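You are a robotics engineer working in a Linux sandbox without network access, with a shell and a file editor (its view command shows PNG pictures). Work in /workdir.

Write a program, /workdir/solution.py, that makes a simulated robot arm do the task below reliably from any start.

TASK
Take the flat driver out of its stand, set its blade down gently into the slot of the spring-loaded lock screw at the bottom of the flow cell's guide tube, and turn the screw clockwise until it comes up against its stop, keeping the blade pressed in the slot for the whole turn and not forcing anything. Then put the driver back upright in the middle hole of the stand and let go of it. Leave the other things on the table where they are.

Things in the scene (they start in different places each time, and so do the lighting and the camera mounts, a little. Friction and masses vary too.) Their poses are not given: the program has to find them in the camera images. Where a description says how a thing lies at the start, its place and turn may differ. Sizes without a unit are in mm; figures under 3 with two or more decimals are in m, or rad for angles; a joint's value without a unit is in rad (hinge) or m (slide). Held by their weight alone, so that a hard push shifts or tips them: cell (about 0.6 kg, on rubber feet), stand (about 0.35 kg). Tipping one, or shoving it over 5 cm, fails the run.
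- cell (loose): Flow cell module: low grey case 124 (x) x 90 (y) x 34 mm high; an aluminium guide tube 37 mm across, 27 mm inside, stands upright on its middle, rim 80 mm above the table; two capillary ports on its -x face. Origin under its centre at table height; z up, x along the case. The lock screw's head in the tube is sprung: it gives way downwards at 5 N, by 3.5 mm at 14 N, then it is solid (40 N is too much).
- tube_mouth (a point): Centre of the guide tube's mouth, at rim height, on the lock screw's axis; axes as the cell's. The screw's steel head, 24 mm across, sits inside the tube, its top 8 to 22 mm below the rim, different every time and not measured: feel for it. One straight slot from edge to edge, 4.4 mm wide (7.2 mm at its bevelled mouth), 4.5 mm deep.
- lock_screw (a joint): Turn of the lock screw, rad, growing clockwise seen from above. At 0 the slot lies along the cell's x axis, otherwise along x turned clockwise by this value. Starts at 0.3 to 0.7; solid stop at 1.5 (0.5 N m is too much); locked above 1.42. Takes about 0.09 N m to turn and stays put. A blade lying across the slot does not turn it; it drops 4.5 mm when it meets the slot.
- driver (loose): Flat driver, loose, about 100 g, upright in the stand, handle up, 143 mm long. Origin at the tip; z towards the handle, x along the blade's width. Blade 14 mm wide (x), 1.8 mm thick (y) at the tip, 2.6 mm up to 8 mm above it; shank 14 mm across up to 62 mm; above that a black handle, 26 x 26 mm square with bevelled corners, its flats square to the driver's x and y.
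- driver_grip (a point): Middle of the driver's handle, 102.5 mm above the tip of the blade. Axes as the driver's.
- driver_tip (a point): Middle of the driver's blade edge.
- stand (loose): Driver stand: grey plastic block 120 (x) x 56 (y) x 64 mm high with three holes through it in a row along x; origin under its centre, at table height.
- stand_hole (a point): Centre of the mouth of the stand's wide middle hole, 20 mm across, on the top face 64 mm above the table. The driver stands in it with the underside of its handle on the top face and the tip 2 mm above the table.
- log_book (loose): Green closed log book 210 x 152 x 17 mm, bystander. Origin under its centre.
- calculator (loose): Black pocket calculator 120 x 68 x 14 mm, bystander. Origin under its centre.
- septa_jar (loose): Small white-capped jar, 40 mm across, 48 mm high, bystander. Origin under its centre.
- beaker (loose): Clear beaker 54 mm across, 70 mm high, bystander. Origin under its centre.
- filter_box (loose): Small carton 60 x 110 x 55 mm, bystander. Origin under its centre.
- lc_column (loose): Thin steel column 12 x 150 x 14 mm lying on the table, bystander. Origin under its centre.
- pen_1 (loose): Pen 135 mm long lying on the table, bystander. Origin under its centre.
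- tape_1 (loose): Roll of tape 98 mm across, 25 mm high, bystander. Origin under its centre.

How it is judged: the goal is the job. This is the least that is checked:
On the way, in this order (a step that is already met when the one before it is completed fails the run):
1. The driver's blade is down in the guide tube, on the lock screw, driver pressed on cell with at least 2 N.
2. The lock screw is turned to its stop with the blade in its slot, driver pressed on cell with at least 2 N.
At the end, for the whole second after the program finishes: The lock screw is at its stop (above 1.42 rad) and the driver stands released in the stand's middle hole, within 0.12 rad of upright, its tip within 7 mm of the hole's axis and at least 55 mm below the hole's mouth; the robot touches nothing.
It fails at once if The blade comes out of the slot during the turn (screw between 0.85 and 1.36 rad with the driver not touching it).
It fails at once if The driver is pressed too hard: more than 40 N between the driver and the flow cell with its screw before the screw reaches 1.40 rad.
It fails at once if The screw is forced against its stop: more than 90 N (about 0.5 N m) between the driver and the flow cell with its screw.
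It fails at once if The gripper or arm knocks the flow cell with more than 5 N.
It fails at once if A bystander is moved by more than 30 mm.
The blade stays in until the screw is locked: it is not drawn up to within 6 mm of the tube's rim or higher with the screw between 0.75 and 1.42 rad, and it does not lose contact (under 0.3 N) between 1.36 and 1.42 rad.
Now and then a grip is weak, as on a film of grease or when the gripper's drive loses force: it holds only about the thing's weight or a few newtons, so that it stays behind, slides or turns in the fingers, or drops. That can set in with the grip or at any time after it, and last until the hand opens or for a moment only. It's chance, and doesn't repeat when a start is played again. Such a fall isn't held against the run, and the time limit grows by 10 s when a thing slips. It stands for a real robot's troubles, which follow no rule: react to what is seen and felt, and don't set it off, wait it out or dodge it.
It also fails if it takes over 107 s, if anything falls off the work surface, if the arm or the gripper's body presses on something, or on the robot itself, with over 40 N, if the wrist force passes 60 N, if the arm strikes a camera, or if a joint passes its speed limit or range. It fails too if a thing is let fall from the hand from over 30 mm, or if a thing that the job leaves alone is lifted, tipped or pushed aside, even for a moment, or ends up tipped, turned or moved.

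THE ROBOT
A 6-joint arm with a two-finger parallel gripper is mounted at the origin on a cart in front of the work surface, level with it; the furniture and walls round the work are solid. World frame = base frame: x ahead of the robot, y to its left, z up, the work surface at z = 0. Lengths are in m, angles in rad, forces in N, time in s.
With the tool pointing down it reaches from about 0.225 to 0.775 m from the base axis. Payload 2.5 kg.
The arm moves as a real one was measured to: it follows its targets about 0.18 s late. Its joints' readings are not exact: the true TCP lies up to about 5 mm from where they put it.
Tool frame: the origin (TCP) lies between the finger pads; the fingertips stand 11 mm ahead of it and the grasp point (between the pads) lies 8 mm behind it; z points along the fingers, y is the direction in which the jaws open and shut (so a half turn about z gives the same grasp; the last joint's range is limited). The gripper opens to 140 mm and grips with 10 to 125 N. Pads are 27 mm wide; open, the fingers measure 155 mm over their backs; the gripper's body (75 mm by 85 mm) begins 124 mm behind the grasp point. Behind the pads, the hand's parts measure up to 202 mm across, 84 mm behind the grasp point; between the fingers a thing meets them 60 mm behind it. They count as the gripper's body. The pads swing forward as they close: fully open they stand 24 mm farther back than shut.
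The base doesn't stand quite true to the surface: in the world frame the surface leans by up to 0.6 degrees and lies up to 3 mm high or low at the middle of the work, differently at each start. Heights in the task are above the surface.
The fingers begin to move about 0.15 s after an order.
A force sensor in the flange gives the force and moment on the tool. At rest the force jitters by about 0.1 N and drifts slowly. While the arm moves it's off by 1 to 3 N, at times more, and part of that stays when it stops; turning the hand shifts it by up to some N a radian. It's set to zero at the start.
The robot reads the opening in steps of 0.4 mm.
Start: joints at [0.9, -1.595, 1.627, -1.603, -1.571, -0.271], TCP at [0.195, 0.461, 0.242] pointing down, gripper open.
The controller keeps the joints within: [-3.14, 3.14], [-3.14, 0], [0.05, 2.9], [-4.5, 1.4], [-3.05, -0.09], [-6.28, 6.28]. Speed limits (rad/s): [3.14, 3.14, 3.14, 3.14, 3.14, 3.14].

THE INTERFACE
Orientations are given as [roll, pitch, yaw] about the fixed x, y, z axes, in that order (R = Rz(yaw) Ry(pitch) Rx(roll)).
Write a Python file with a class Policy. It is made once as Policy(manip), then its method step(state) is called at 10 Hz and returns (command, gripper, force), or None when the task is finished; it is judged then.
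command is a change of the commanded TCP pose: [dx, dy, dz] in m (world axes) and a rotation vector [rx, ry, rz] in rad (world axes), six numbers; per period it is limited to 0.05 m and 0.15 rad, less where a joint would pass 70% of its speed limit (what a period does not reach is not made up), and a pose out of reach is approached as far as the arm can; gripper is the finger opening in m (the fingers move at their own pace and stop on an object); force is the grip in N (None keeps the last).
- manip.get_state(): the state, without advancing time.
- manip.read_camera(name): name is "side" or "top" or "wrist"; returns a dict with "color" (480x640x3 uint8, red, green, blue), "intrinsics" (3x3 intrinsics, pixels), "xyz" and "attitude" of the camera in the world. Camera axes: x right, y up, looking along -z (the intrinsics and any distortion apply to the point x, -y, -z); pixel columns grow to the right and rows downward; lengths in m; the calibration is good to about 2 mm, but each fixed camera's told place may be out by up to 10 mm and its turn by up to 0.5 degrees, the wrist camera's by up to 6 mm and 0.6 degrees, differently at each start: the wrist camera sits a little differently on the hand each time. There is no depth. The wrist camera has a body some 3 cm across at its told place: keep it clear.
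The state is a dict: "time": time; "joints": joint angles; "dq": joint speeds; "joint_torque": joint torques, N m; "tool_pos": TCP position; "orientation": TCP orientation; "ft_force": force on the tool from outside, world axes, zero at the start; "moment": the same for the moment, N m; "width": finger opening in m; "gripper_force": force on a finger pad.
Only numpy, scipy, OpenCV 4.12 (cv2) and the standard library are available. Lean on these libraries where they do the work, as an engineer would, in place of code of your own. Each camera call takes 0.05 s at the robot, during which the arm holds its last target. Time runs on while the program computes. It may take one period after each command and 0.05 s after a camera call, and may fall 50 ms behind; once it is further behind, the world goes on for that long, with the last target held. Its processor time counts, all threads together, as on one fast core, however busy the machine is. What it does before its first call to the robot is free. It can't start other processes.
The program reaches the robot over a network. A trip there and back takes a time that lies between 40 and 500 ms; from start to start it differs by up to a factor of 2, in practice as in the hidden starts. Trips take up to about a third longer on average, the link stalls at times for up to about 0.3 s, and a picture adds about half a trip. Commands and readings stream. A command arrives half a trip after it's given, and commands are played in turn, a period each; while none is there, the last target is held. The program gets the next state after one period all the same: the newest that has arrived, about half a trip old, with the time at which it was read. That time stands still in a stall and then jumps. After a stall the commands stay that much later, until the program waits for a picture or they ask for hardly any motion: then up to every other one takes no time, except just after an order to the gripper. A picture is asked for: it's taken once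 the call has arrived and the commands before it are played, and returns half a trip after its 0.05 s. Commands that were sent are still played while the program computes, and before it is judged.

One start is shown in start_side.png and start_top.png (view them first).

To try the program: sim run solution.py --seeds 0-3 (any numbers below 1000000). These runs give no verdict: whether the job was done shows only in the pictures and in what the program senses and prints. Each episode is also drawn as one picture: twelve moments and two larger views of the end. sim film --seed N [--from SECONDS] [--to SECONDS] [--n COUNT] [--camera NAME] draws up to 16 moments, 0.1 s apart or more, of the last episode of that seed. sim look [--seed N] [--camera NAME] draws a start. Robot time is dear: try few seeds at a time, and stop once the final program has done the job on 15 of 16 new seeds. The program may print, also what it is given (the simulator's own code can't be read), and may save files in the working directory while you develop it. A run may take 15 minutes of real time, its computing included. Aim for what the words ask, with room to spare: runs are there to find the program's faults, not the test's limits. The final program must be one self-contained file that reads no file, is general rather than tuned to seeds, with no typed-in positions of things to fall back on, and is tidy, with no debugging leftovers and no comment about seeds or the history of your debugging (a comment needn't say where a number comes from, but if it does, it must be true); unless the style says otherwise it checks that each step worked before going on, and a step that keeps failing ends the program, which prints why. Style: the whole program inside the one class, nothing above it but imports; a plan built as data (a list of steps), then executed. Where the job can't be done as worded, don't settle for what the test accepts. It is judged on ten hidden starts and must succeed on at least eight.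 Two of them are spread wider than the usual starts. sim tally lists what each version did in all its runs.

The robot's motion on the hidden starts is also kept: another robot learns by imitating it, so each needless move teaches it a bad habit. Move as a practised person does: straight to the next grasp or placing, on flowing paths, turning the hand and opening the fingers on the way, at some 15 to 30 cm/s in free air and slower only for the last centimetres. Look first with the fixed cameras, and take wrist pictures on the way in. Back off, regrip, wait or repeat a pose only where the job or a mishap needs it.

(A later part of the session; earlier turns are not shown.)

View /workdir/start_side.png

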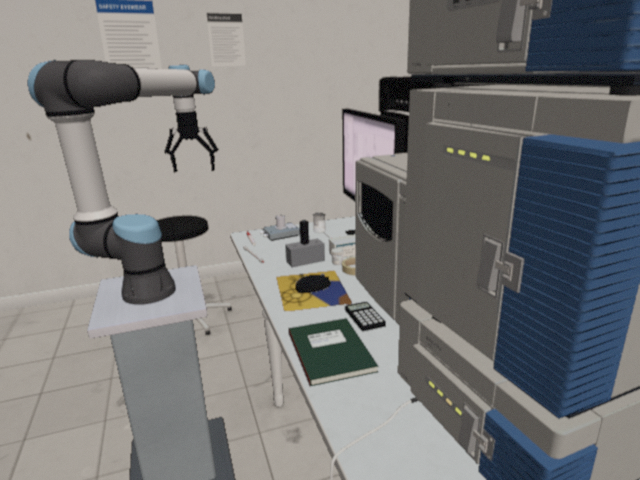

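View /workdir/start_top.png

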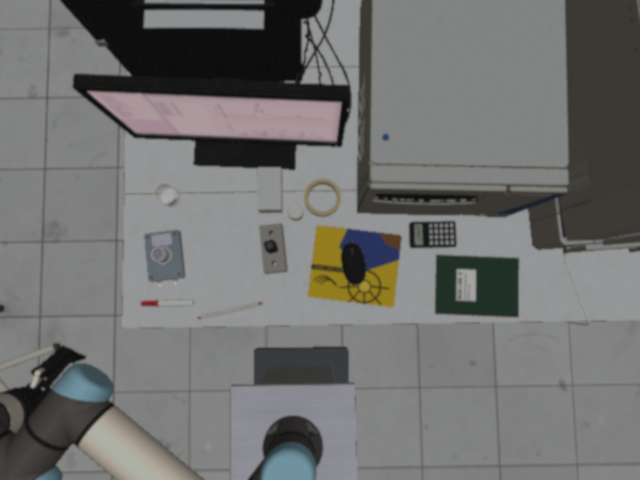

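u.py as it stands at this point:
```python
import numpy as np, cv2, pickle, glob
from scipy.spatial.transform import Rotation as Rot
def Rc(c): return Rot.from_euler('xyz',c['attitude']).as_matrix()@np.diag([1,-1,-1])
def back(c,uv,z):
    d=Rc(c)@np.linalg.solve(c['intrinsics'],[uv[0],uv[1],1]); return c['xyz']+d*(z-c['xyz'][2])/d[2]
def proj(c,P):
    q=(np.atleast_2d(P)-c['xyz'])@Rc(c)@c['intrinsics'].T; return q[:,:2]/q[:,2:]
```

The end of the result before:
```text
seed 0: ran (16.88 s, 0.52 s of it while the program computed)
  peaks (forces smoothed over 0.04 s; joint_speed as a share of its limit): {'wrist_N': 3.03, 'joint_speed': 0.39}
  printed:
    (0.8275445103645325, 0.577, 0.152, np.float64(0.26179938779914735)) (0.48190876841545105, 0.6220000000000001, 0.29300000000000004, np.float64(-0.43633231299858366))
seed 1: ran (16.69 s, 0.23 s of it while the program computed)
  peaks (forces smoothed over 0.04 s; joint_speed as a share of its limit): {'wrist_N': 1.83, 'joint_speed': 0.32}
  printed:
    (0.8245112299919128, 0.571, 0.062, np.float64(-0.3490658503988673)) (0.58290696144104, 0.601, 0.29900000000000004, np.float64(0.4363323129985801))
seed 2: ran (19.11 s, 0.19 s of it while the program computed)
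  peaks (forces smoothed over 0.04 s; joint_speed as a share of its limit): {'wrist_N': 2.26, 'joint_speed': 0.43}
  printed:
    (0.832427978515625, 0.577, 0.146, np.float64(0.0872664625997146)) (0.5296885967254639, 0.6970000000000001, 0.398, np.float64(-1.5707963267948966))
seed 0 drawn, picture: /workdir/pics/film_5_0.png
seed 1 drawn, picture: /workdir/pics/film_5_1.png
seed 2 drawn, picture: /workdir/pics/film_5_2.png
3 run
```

```bash
cd /workdir; cat > show.py <<'E'
from u import *
import sys
log,pics=pickle.load(open(sys.argv[1],'rb'))
ims=[]
for n,c,st,p,y in pics:
    im=c['color'][...,::-1].copy(); cv2.putText(im,n,(5,20),0,.7,(0,0,255),2); ims.append(im); print(n,c['xyz'].round(4),st['time'],st['tool_pos'].round(4),p.round(4),st['width'])
while len(ims)%3: ims.append(ims[0]*0)
cv2.imwrite('m.png',np.vstack([np.hstack(ims[i:i+3]) for i in range(0,len(ims),3)]))
E
ls d; python3 show.py $(ls d/p1* | head -1)
```

View /workdir/m.png

View /workdir/pics/film_5_0.png

```text
p0_1799220912376.pkl
p0_1799220913765.pkl
p1_1799221368615.pkl
p1_1799221372612.pkl
p1_1799221376549.pkl
top [ 0.4255 -0.0468  1.3932] 0.1417 [0.1946 0.4606 0.2422] [0.1946 0.4606 0.2422] 0.14001
cell moving [0.5932 0.304  0.4043] 2.9667 [0.5487 0.2496 0.1903] [0.5514 0.248  0.19  ] 0.06006
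cell [0.6007 0.2992 0.4033] 3.6583 [0.5514 0.248  0.19  ] [0.5514 0.248  0.19  ] 0.06006
stand moving [0.6411 0.0738 0.4033] 5.1583 [0.5706 0.0664 0.19  ] [0.571 0.062 0.19 ] 0.06006
stand [0.6421 0.0588 0.4033] 5.85 [0.571 0.062 0.19 ] [0.571 0.062 0.19 ] 0.06006
low [0.6421 0.0588 0.3333] 7.25 [0.571 0.062 0.12 ] [0.571 0.062 0.12 ] 0.06006
held [0.6421 0.0588 0.3334] 8.85 [0.571  0.062  0.1201] [0.571 0.062 0.12 ] 0.02613
up [0.6421 0.0588 0.4331] 10.35 [0.5709 0.062  0.2199] [0.571 0.062 0.22 ] 0.02613
side [ 0.112  -1.2942  0.6217] 10.55 [0.5709 0.062  0.2199] [0.571 0.062 0.22 ] 0.02613
over [0.6701 0.3159 0.4331] 12.7417 [0.6009 0.299  0.2199] [0.601 0.299 0.22 ] 0.02613
over2 [0.6475 0.2451 0.4332] 15.3417 [0.601  0.299  0.2199] [0.601 0.299 0.22 ] 0.02613
```

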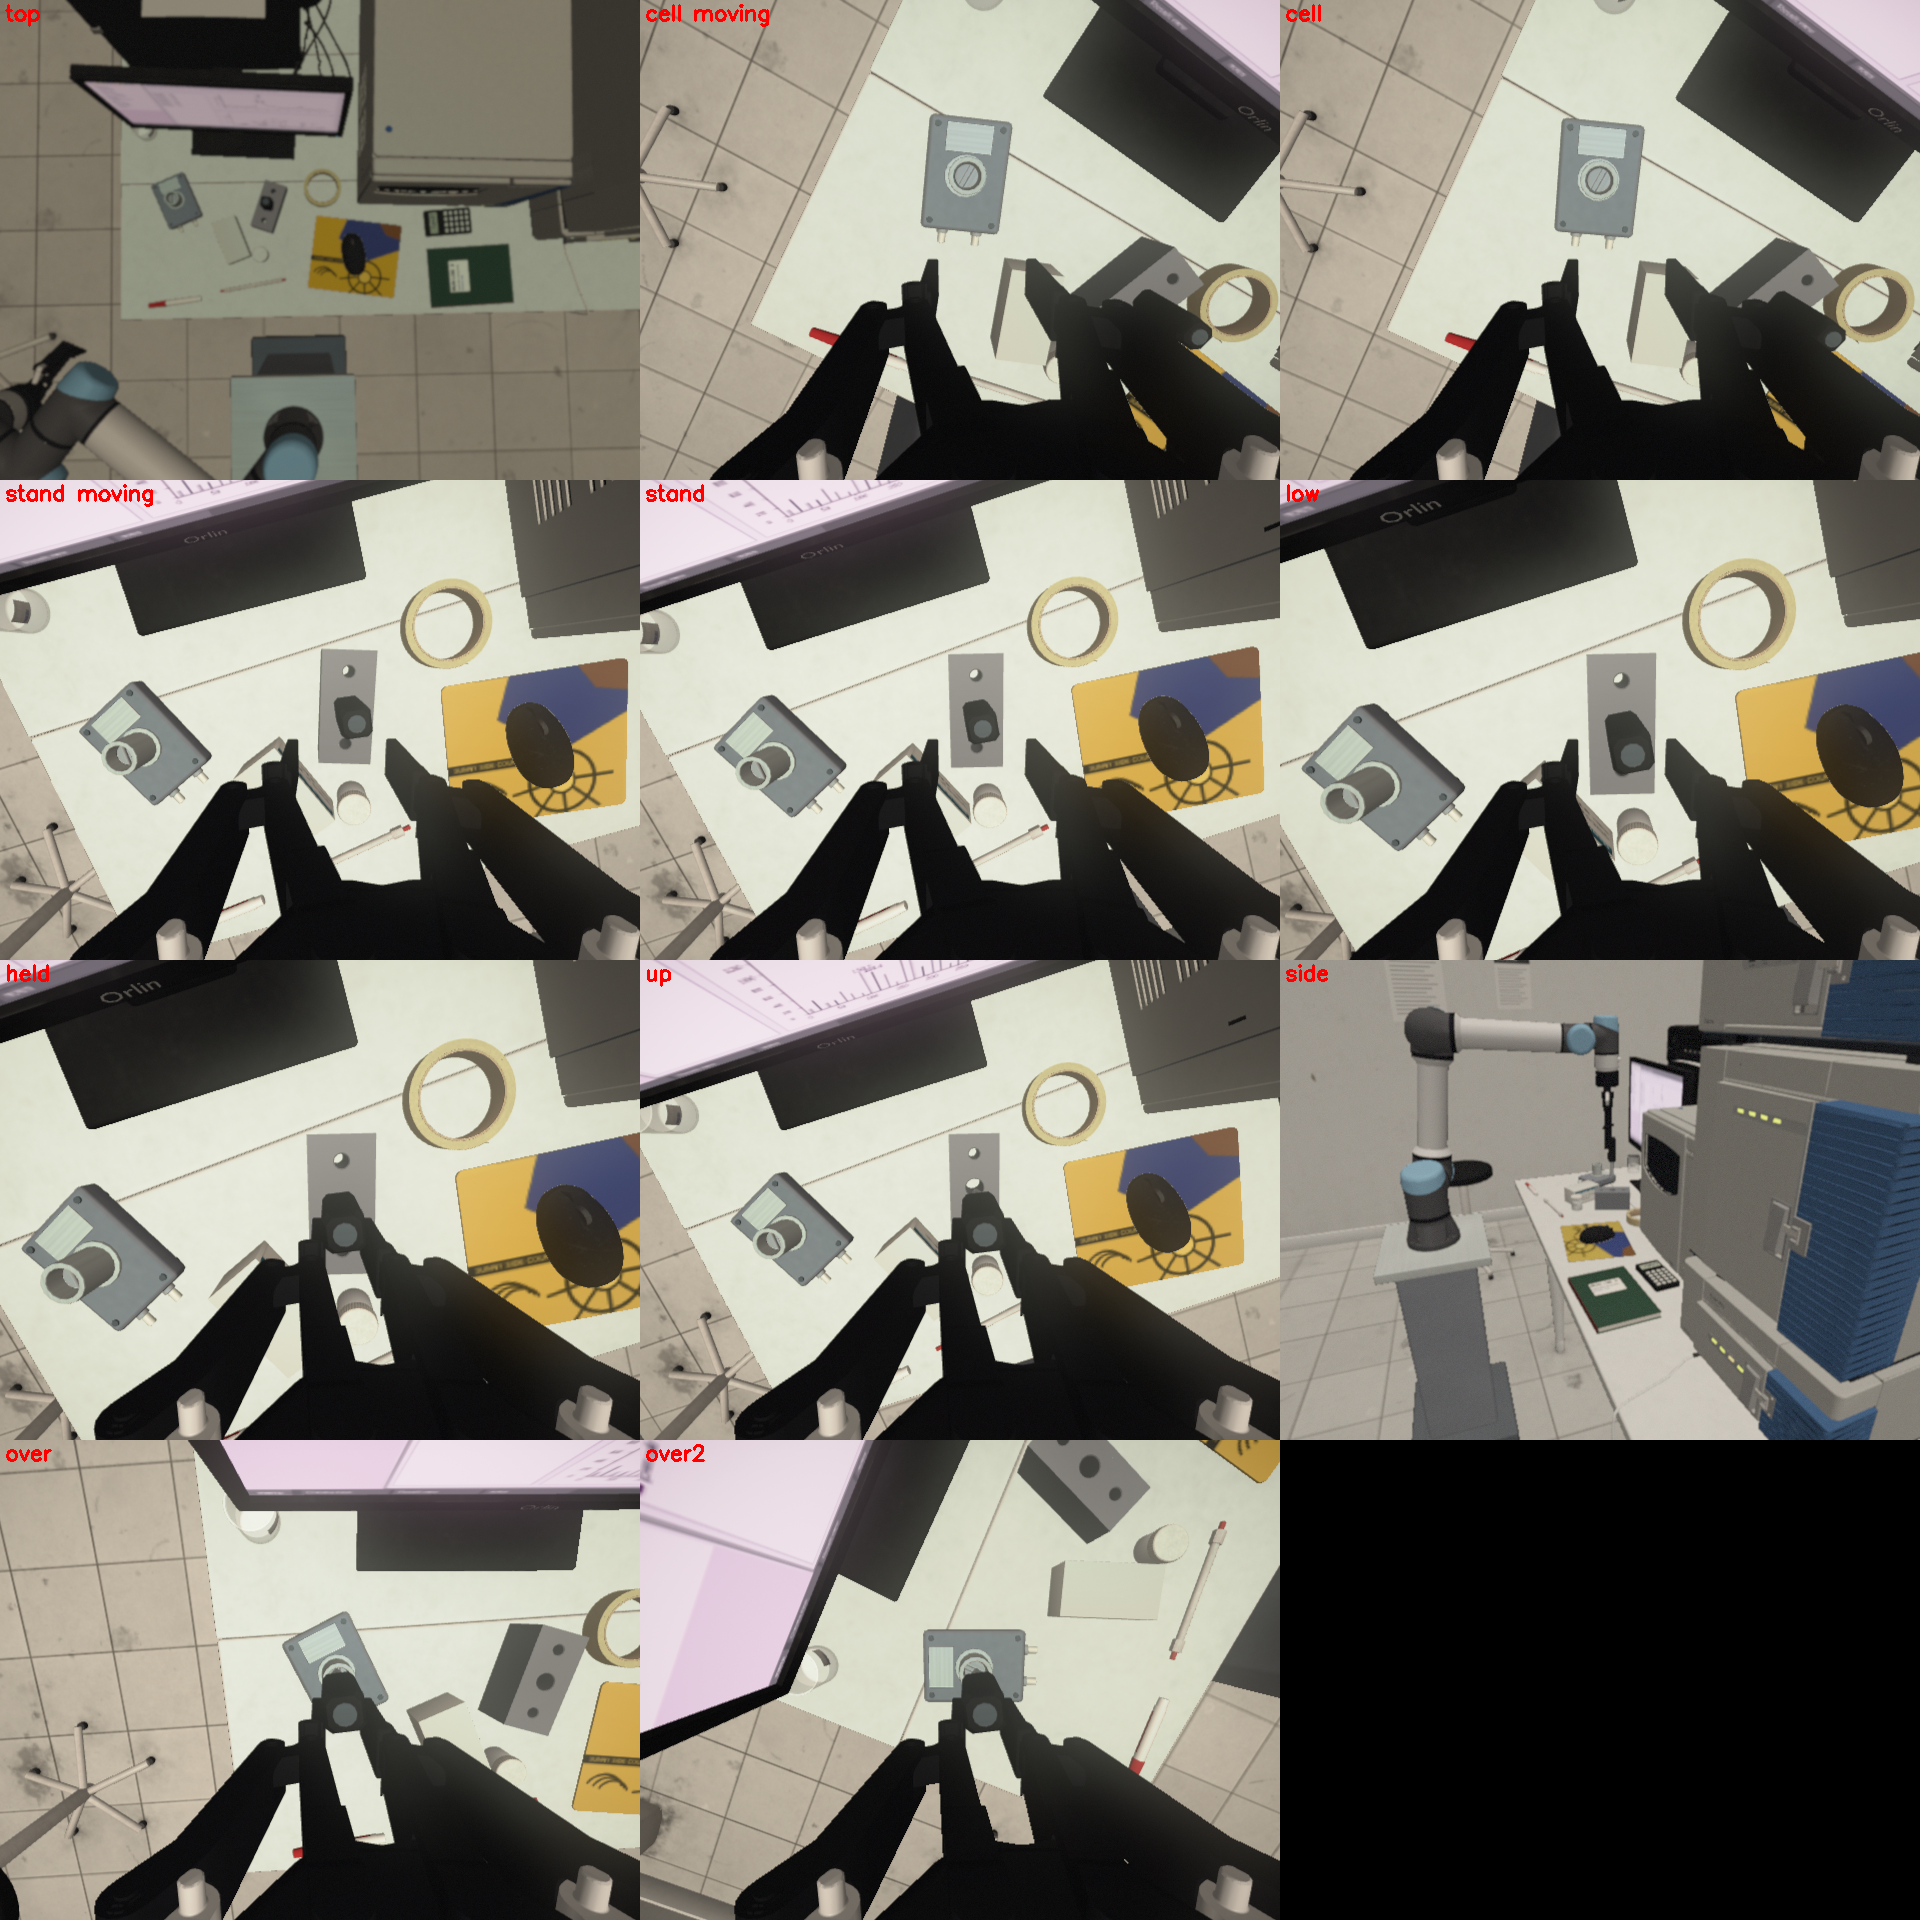

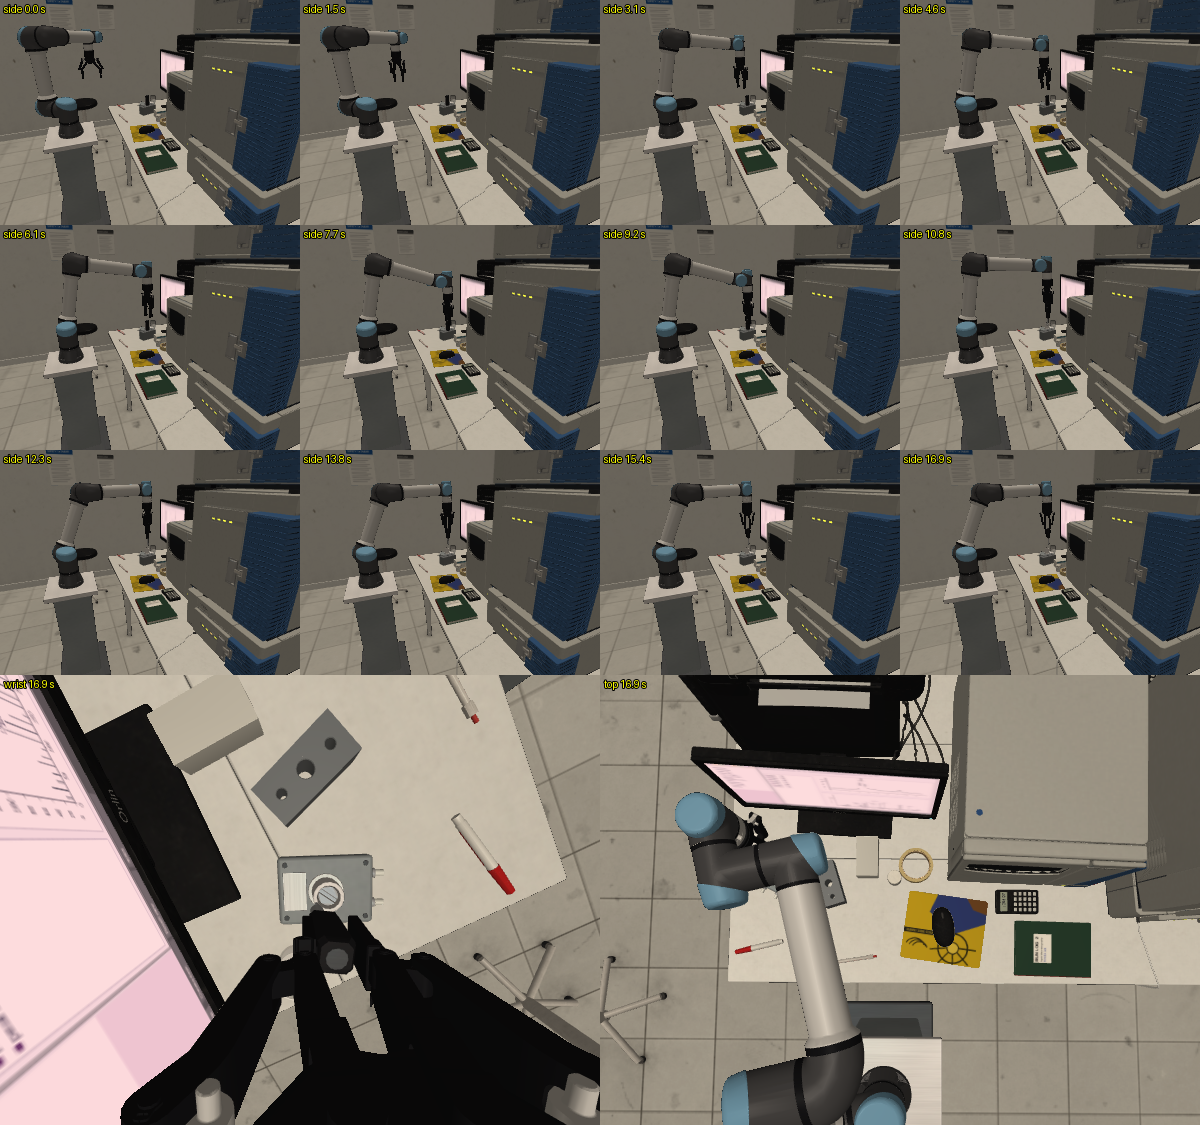

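```bash
cd /workdir; python3 -c "
from u import *
rows=[]
for f in sorted(glob.glob('d/p1*')):
    log,pics=pickle.load(open(f,'rb')); P={p[0]:p[1] for p in pics}; print(P['top']['xyz'])
    r=[]
    for n,(x,y) in (('cell',(320,180)),('stand',(338,228)),('up',(340,250)),('over2',(340,250))):
        im=P[n]['color'][y-60:y+60,x-60:x+60,::-1]; im=(255*(im/255.)**.6).astype(np.uint8)
        r.append(cv2.resize(im,None,fx=4,fy=4,interpolation=cv2.INTER_CUBIC))
    rows.append(np.hstack(r))
cv2.imwrite('m.png',np.vstack(rows))
np.set_printoptions(precision=3,suppress=True,linewidth=200)
log,pics=pickle.load(open(sorted(glob.glob('d/p1*'))[1],'rb'))
for st,p,y in log: print('%.2f'%st['time'],(st['tool_pos']-p)*1000,'%.3f'%(st['orientation'][2]-y),st['ft_force'],st['moment'],'%.4f %.1f'%(st['width'],st['gripper_force']))
"
```

View /workdir/m.png

```text
[ 0.42550016 -0.04675599  1.39317846]
[ 0.41938182 -0.04614639  1.4029174 ]
[ 0.40123871 -0.066846    1.42498547]
0.00 [0. 0. 0.] 0.000 [0. 0. 0.] [-0.    -0.001  0.   ] 0.1400 0.0
0.77 [-1.766  1.023  0.261] 0.003 [-0.117 -0.12  -0.114] [-0.003  0.004  0.011] 0.1400 0.0
0.87 [-6.727  3.907  0.946] 0.012 [-0.101 -0.094 -0.219] [ 0.01   0.023 -0.001] 0.1400 0.0
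0.97 [-13.789   8.001   1.925] 0.025 [-0.562  0.033 -0.669] [0.047 0.04  0.004] 0.1303 0.0
1.07 [-21.376  12.402   2.986] 0.038 [-0.765  0.873 -0.195] [0.04  0.066 0.   ] 0.1053 0.0
1.17 [-28.645  16.654   3.986] 0.051 [-0.805  0.75  -0.454] [0.044 0.078 0.01 ] 0.0803 0.0
1.27 [-35.254  20.548   4.912] 0.063 [-0.697  0.73  -0.164] [0.033 0.071 0.001] 0.0604 0.0
1.37 [-41.125  24.048   5.736] 0.073 [-0.862  1.931 -0.611] [0.041 0.053 0.001] 0.0601 0.0
1.47 [-46.58   27.285   6.475] 0.083 [-0.312  0.531 -0.118] [0.031 0.038 0.004] 0.0601 0.0
1.57 [-51.596  30.296   7.182] 0.092 [-0.768  0.457 -0.264] [0.038 0.049 0.008] 0.0601 0.0
1.67 [-55.521  32.701   7.76 ] 0.099 [ 0.293  0.345 -0.185] [0.048 0.032 0.002] 0.0601 0.0
1.77 [-58.495  34.53    8.171] 0.104 [ 0.353  0.85  -0.86 ] [ 0.018 -0.005 -0.   ] 0.0601 0.0
1.87 [-60.595  35.847   8.44 ] 0.108 [ 0.942  0.305 -0.408] [ 0.028  0.005 -0.014] 0.0601 0.0
1.97 [-61.895  36.671   8.652] 0.110 [ 1.741 -0.422 -0.313] [ 0.012 -0.028 -0.005] 0.0601 0.0
2.07 [-62.383  37.006   8.747] 0.111 [ 1.3   -0.898 -0.866] [-0.007 -0.041 -0.004] 0.0601 0.0
2.17 [-62.076  36.845   8.725] 0.111 [ 1.105 -0.289 -0.483] [-0.003 -0.056 -0.016] 0.0601 0.0
2.27 [-60.945  36.194   8.589] 0.109 [ 1.423 -0.325  0.441] [-0.027 -0.049  0.001] 0.0601 0.0
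2.37 [-59.02   35.05    8.339] 0.105 [ 1.514 -0.806 -0.818] [-0.049 -0.081 -0.027] 0.0601 0.0
2.47 [-56.294  33.427   7.972] 0.100 [ 2.581 -0.603 -0.131] [-0.029 -0.102 -0.012] 0.0601 0.0
2.57 [-52.751  31.302   7.48 ] 0.094 [ 3.033 -1.318  0.204] [-0.033 -0.127 -0.021] 0.0601 0.0
2.67 [-48.408  28.698   6.862] 0.086 [ 2.816 -0.981 -0.469] [-0.048 -0.127 -0.027] 0.0601 0.0
2.77 [-43.255  25.611   6.136] 0.077 [ 3.723 -0.195 -1.028] [-0.055 -0.133 -0.017] 0.0601 0.0
2.87 [-37.288  22.058   5.292] 0.066 [ 3.182 -2.263  0.031] [-0.075 -0.139 -0.024] 0.0601 0.0
2.97 [-30.509  18.016   4.336] 0.054 [ 3.691 -1.27   0.137] [-0.067 -0.167 -0.018] 0.0601 0.0
3.07 [-22.931  13.524   3.226] 0.041 [ 3.903 -1.84  -0.107] [-0.094 -0.185 -0.031] 0.0601 0.0
3.17 [-14.544   8.556   2.027] 0.026 [ 3.667 -1.836 -0.88 ] [-0.076 -0.192 -0.036] 0.0601 0.0
3.48 [-0.915  0.512  0.067] 0.002 [ 3.317 -1.733  0.11 ] [-0.063 -0.12  -0.022] 0.0601 0.0
3.58 [-0.31   0.173  0.022] 0.001 [ 2.971 -1.589 -0.311] [-0.046 -0.114 -0.024] 0.0601 0.0
3.67 [-0.097  0.053  0.002] 0.000 [ 3.162 -1.414 -0.5  ] [-0.061 -0.112 -0.027] 0.0601 0.0
3.77 [-0.023  0.011  0.006] 0.000 [ 3.089 -1.705 -0.493] [-0.047 -0.116 -0.032] 0.0601 0.0
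3.88 [-0.015  0.016  0.007] 0.000 [ 3.253 -1.982 -0.537] [-0.051 -0.111 -0.033] 0.0601 0.0
4.18 [-0.197  3.87   0.016] 0.010 [ 3.07  -1.836 -0.67 ] [-0.053 -0.109 -0.015] 0.0601 0.0
4.28 [-0.711 13.901  0.011] 0.037 [ 3.233 -1.455 -0.846] [-0.001 -0.108 -0.025] 0.0601 0.0
4.38 [-1.364 26.256 -0.013] 0.069 [ 2.962 -1.311 -0.631] [ 0.037 -0.103 -0.031] 0.0601 0.0
4.48 [-1.905 36.556 -0.056] 0.097 [ 3.534 -0.557 -0.185] [ 0.056 -0.118 -0.028] 0.0601 0.0
4.58 [-2.091 42.325 -0.002] 0.112 [ 4.25  -1.613 -0.177] [ 0.009 -0.129 -0.043] 0.0601 0.0
4.68 [-2.025 42.674  0.017] 0.113 [ 3.754 -3.254  0.392] [-0.05  -0.147 -0.03 ] 0.0601 0.0
4.78 [-1.681 37.278  0.028] 0.099 [ 3.756 -2.772 -0.547] [-0.084 -0.15  -0.032] 0.0601 0.0
4.88 [-1.102 26.051  0.032] 0.069 [ 4.822 -3.289  0.186] [-0.139 -0.165 -0.042] 0.0601 0.0
5.19 [-0.033  1.735  0.019] 0.005 [ 4.313 -4.156  0.217] [-0.148 -0.166 -0.048] 0.0601 0.0
5.29 [-0.013  0.57   0.021] 0.002 [ 4.691 -3.369  0.069] [-0.117 -0.178 -0.052] 0.0601 0.0
5.39 [0.006 0.183 0.015] 0.000 [ 4.672 -2.966 -0.196] [-0.093 -0.171 -0.047] 0.0601 0.0
5.49 [0.004 0.065 0.019] 0.000 [ 5.086 -3.284 -0.03 ] [-0.1   -0.161 -0.039] 0.0601 0.0
5.59 [-0.008  0.037  0.014] 0.000 [ 4.387 -3.16  -0.45 ] [-0.105 -0.17  -0.046] 0.0601 0.0
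5.89 [-0.004  0.012  3.877] -0.000 [ 4.47  -3.177 -0.276] [-0.102 -0.172 -0.047] 0.0601 0.0
5.99 [ 0.042  0.003 13.678] 0.000 [ 4.925 -2.561 -0.079] [-0.097 -0.172 -0.047] 0.0601 0.0
6.09 [ 0.092  0.012 25.024] -0.000 [ 5.03  -3.047 -0.097] [-0.101 -0.16  -0.044] 0.0601 0.0
6.19 [ 0.223  0.023 33.518] 0.000 [ 4.823 -4.223  0.713] [-0.14  -0.174 -0.058] 0.0601 0.0
6.29 [ 0.274  0.032 36.562] 0.000 [ 4.361 -3.942  1.02 ] [-0.095 -0.176 -0.041] 0.0601 0.0
6.39 [ 0.228  0.02  33.629] 0.000 [ 4.742 -4.113  0.056] [-0.123 -0.17  -0.047] 0.0601 0.0
6.49 [ 0.204  0.016 24.478] -0.000 [ 4.299 -3.553 -0.48 ] [-0.108 -0.162 -0.047] 0.0601 0.0
6.59 [ 0.079  0.009 12.926] -0.000 [ 4.643 -3.582 -0.652] [-0.104 -0.165 -0.054] 0.0601 0.0
6.69 [-0.057  0.001  5.264] -0.000 [ 5.426 -3.187 -0.44 ] [-0.108 -0.177 -0.054] 0.0601 0.0
6.79 [-0.061  0.004  1.794] -0.000 [ 4.358 -3.521 -0.215] [-0.1   -0.155 -0.04 ] 0.0601 0.0
6.89 [-0.049  0.012  0.586] -0.000 [ 4.648 -3.426  0.548] [-0.092 -0.17  -0.04 ] 0.0601 0.0
6.99 [-0.015  0.013  0.205] -0.000 [ 4.795 -3.136  0.274] [-0.095 -0.152 -0.048] 0.0601 0.0
7.30 [0.002 0.012 0.024] 0.000 [ 4.534 -3.149  0.156] [-0.099 -0.156 -0.054] 0.0601 0.0
7.40 [-0.008  0.012  0.01 ] 0.000 [ 4.516 -3.392  0.218] [-0.102 -0.161 -0.037] 0.0601 0.0
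7.50 [-0.007 -0.006  0.001] -0.000 [ 4.621 -3.525  0.121] [-0.092 -0.164 -0.038] 0.0499 0.0
7.60 [-0.074  0.217  0.033] 0.000 [ 3.981 -2.551  3.736] [ 0.211  0.106 -0.052] 0.0277 18.5
7.70 [0.024 0.131 0.088] 0.000 [ 4.665 -2.527  0.97 ] [ 0.164 -0.132 -0.048] 0.0269 19.5
7.80 [0.03  0.116 0.089] 0.000 [ 4.994 -2.211  0.792] [ 0.161 -0.123 -0.05 ] 0.0269 19.5
7.90 [0.025 0.114 0.086] 0.000 [ 4.606 -2.246  0.64 ] [ 0.166 -0.131 -0.034] 0.0269 19.5
8.00 [0.03  0.12  0.082] 0.000 [ 4.811 -2.163  0.891] [ 0.166 -0.131 -0.048] 0.0269 19.5
8.10 [0.016 0.124 0.081] 0.000 [ 5.086 -1.956  1.044] [ 0.166 -0.128 -0.059] 0.0269 19.5
8.20 [0.015 0.12  0.069] 0.000 [ 4.997 -2.457  0.752] [ 0.153 -0.125 -0.053] 0.0269 19.5
8.30 [0.024 0.124 0.083] 0.000 [ 5.057 -2.274  0.586] [ 0.162 -0.127 -0.06 ] 0.0269 19.5
8.40 [0.03  0.11  0.088] 0.000 [ 4.807 -2.586  0.728] [ 0.163 -0.123 -0.056] 0.0269 19.5
8.50 [0.032 0.121 0.096] 0.000 [ 5.093 -2.172  0.809] [ 0.162 -0.131 -0.051] 0.0269 19.5
8.60 [0.015 0.128 0.076] 0.000 [ 4.762 -2.322  1.055] [ 0.175 -0.128 -0.054] 0.0269 19.5
8.91 [ 0.033  0.117 -4.204] 0.000 [ 4.738 -2.554  0.996] [ 0.166 -0.129 -0.058] 0.0269 19.5
9.01 [ -0.094   0.104 -15.361] 0.000 [ 4.663 -2.799 -1.422] [ 0.063 -0.146 -0.046] 0.0269 19.3
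9.11 [ -0.233   0.066 -28.988] 0.000 [ 4.328 -3.554 -2.521] [-0.012 -0.144 -0.044] 0.0269 19.4
9.21 [ -0.183   0.019 -40.336] 0.000 [ 4.199 -4.08  -2.793] [-0.101 -0.177 -0.045] 0.0269 19.4
9.31 [ -0.062  -0.003 -47.085] -0.000 [ 4.573 -4.2   -2.631] [-0.115 -0.179 -0.041] 0.0269 19.4
9.41 [  0.151   0.014 -47.584] -0.000 [ 4.093 -3.656 -1.19 ] [-0.121 -0.169 -0.049] 0.0269 19.4
9.51 [  0.309   0.026 -41.609] 0.000 [ 4.627 -3.551 -1.944] [-0.125 -0.184 -0.053] 0.0269 19.4
9.61 [  0.404   0.026 -29.093] -0.000 [ 5.623 -4.075 -0.544] [-0.125 -0.18  -0.045] 0.0269 19.4
9.71 [  0.375   0.039 -15.128] 0.000 [ 4.523 -3.547 -1.299] [-0.12  -0.169 -0.041] 0.0269 19.4
9.81 [ 0.279  0.011 -6.171] -0.000 [ 4.968 -3.877 -0.436] [-0.112 -0.186 -0.057] 0.0269 19.4
9.91 [ 0.131  0.021 -2.135] 0.000 [ 4.527 -3.704 -0.858] [-0.101 -0.171 -0.042] 0.0269 19.4
10.01 [ 0.012  0.017 -0.77 ] -0.000 [ 4.369 -3.96  -1.491] [-0.132 -0.155 -0.051] 0.0269 19.4
10.11 [-0.025  0.002 -0.324] -0.000 [ 4.269 -3.337 -1.233] [-0.106 -0.181 -0.05 ] 0.0269 19.4
10.62 [-0.501 -1.405 -0.101] 0.012 [ 4.72  -3.48  -1.296] [-0.106 -0.188 -0.046] 0.0269 19.4
10.72 [-1.761 -5.242 -0.097] 0.045 [ 4.707 -3.678 -0.986] [-0.123 -0.173 -0.042] 0.0269 19.4
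10.82 [ -3.458 -10.65   -0.092] 0.090 [ 4.466 -4.252 -1.312] [-0.154 -0.154 -0.043] 0.0269 19.4
10.92 [ -5.229 -16.207  -0.1  ] 0.137 [ 5.143 -4.339 -1.842] [-0.184 -0.155 -0.045] 0.0269 19.4
11.02 [ -6.767 -21.222  -0.06 ] 0.179 [ 4.984 -5.054 -1.254] [-0.196 -0.157 -0.051] 0.0269 19.4
11.12 [ -8.082 -25.428  -0.088] 0.215 [ 4.162 -5.62  -1.688] [-0.209 -0.159 -0.04 ] 0.0269 19.4
11.22 [ -9.109 -28.747  -0.063] 0.243 [ 4.063 -4.959 -2.678] [-0.211 -0.168 -0.061] 0.0269 19.4
11.32 [ -9.914 -31.373  -0.043] 0.265 [ 4.968 -6.712 -1.492] [-0.221 -0.199 -0.071] 0.0269 19.4
11.42 [-10.514 -33.307  -0.032] 0.282 [ 5.354 -7.762 -2.149] [-0.242 -0.185 -0.066] 0.0269 19.4
11.52 [-10.73  -34.068  -0.011] 0.288 [ 5.44  -7.423 -1.627] [-0.251 -0.194 -0.085] 0.0269 19.4
11.62 [-10.609 -33.76   -0.02 ] 0.286 [ 4.946 -8.221 -1.235] [-0.26  -0.196 -0.097] 0.0269 19.4
11.72 [-10.177 -32.417  -0.017] 0.274 [ 5.411 -9.002 -0.916] [-0.269 -0.213 -0.099] 0.0269 19.4
11.82 [ -9.449 -30.123  -0.019] 0.255 [ 4.754 -9.505 -1.238] [-0.279 -0.177 -0.098] 0.0269 19.4
11.92 [ -8.414 -26.839  -0.031] 0.228 [ 5.874 -9.667 -0.656] [-0.3   -0.195 -0.095] 0.0269 19.4
12.02 [ -7.097 -22.592  -0.069] 0.192 [  4.554 -11.197  -1.948] [-0.342 -0.17  -0.121] 0.0269 19.4
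12.12 [ -5.471 -17.382  -0.088] 0.148 [  4.968 -10.737  -1.391] [-0.318 -0.176 -0.118] 0.0269 19.4
12.22 [ -3.547 -11.212  -0.095] 0.096 [  3.818 -11.018  -0.963] [-0.325 -0.153 -0.115] 0.0269 19.4
12.32 [-1.815 -5.589 -0.115] 0.048 [  4.342 -10.712  -1.448] [-0.304 -0.163 -0.122] 0.0269 19.4
12.42 [-0.771 -2.249 -0.169] 0.020 [  3.184 -11.107  -1.88 ] [-0.342 -0.142 -0.125] 0.0269 19.4
12.52 [-0.303 -0.773 -0.177] 0.007 [  4.449 -11.34   -1.654] [-0.373 -0.153 -0.123] 0.0269 19.4
12.62 [-0.143 -0.254 -0.16 ] 0.003 [  4.145 -11.549  -1.089] [-0.383 -0.142 -0.118] 0.0269 19.4
12.72 [-0.081 -0.093 -0.142] 0.001 [  3.886 -11.357  -1.629] [-0.388 -0.146 -0.126] 0.0269 19.4
13.03 [-0.058 -0.008 -0.122] 0.012 [  4.102 -11.792  -1.319] [-0.38  -0.152 -0.114] 0.0269 19.4
13.12 [-0.055 -0.012 -0.138] 0.046 [  4.046 -11.673  -1.112] [-0.395 -0.141 -0.122] 0.0269 19.4
13.22 [-0.057  0.005 -0.132] 0.093 [  3.668 -12.24   -1.195] [-0.391 -0.14  -0.123] 0.0269 19.4
13.32 [-0.055 -0.011 -0.141] 0.140 [  3.034 -12.476  -1.253] [-0.411 -0.109 -0.126] 0.0269 19.4
13.43 [-0.04  -0.016 -0.125] 0.182 [  3.123 -11.496  -1.097] [-0.398 -0.097 -0.115] 0.0269 19.4
13.53 [-0.053  0.002 -0.123] 0.217 [  2.891 -11.966  -1.008] [-0.402 -0.1   -0.111] 0.0269 19.4
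13.62 [-0.056 -0.008 -0.138] 0.246 [  2.617 -13.381  -1.851] [-0.453 -0.1   -0.128] 0.0269 19.4
13.72 [-0.053 -0.007 -0.124] 0.268 [  1.925 -12.816  -1.52 ] [-0.426 -0.075 -0.128] 0.0269 19.4
13.82 [-0.066  0.007 -0.134] 0.279 [  1.085 -13.372  -1.421] [-0.445 -0.047 -0.125] 0.0269 19.4
13.93 [-0.062 -0.005 -0.126] 0.280 [  0.644 -14.457  -1.043] [-0.46  -0.024 -0.142] 0.0269 19.4
14.03 [-0.059 -0.004 -0.138] 0.273 [ -0.078 -14.026  -1.436] [-0.468 -0.014 -0.13 ] 0.0269 19.4
14.12 [-0.061 -0.009 -0.126] 0.256 [ -0.29  -13.61   -1.322] [-0.46   0.003 -0.134] 0.0269 19.4
14.22 [-0.048 -0.01  -0.126] 0.230 [ -1.183 -13.409  -1.097] [-0.457  0.04  -0.132] 0.0269 19.4
14.32 [-0.06  -0.013 -0.131] 0.195 [ -1.425 -14.083  -1.646] [-0.481  0.061 -0.135] 0.0269 19.4
14.43 [-0.055  0.001 -0.127] 0.151 [ -2.494 -14.37   -1.584] [-0.476  0.091 -0.134] 0.0269 19.4
14.53 [-0.057 -0.004 -0.133] 0.098 [ -2.828 -13.953  -0.765] [-0.473  0.098 -0.123] 0.0269 19.4
14.62 [-0.054  0.001 -0.14 ] 0.050 [ -3.029 -14.478  -1.665] [-0.473  0.107 -0.13 ] 0.0269 19.4
14.72 [-0.064  0.007 -0.125] 0.021 [ -3.492 -14.119  -1.361] [-0.46   0.124 -0.125] 0.0269 19.4
14.82 [-0.056 -0.007 -0.146] 0.007 [ -3.219 -13.857  -1.155] [-0.467  0.112 -0.122] 0.0269 19.4
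14.93 [-0.058 -0.004 -0.125] 0.003 [ -2.89  -14.209  -1.474] [-0.479  0.106 -0.127] 0.0269 19.4
15.03 [-0.056 -0.008 -0.138] 0.001 [ -3.336 -14.11   -1.214] [-0.466  0.116 -0.121] 0.0269 19.4
15.12 [-0.053 -0.003 -0.132] 0.000 [ -3.468 -13.977  -1.126] [-0.469  0.112 -0.128] 0.0269 19.4
15.22 [-0.053  0.006 -0.134] 0.000 [ -3.482 -13.996  -0.778] [-0.474  0.121 -0.12 ] 0.0269 19.4
15.32 [-0.053 -0.003 -0.132] 0.000 [ -3.295 -14.07   -1.215] [-0.476  0.112 -0.126] 0.0269 19.4
```

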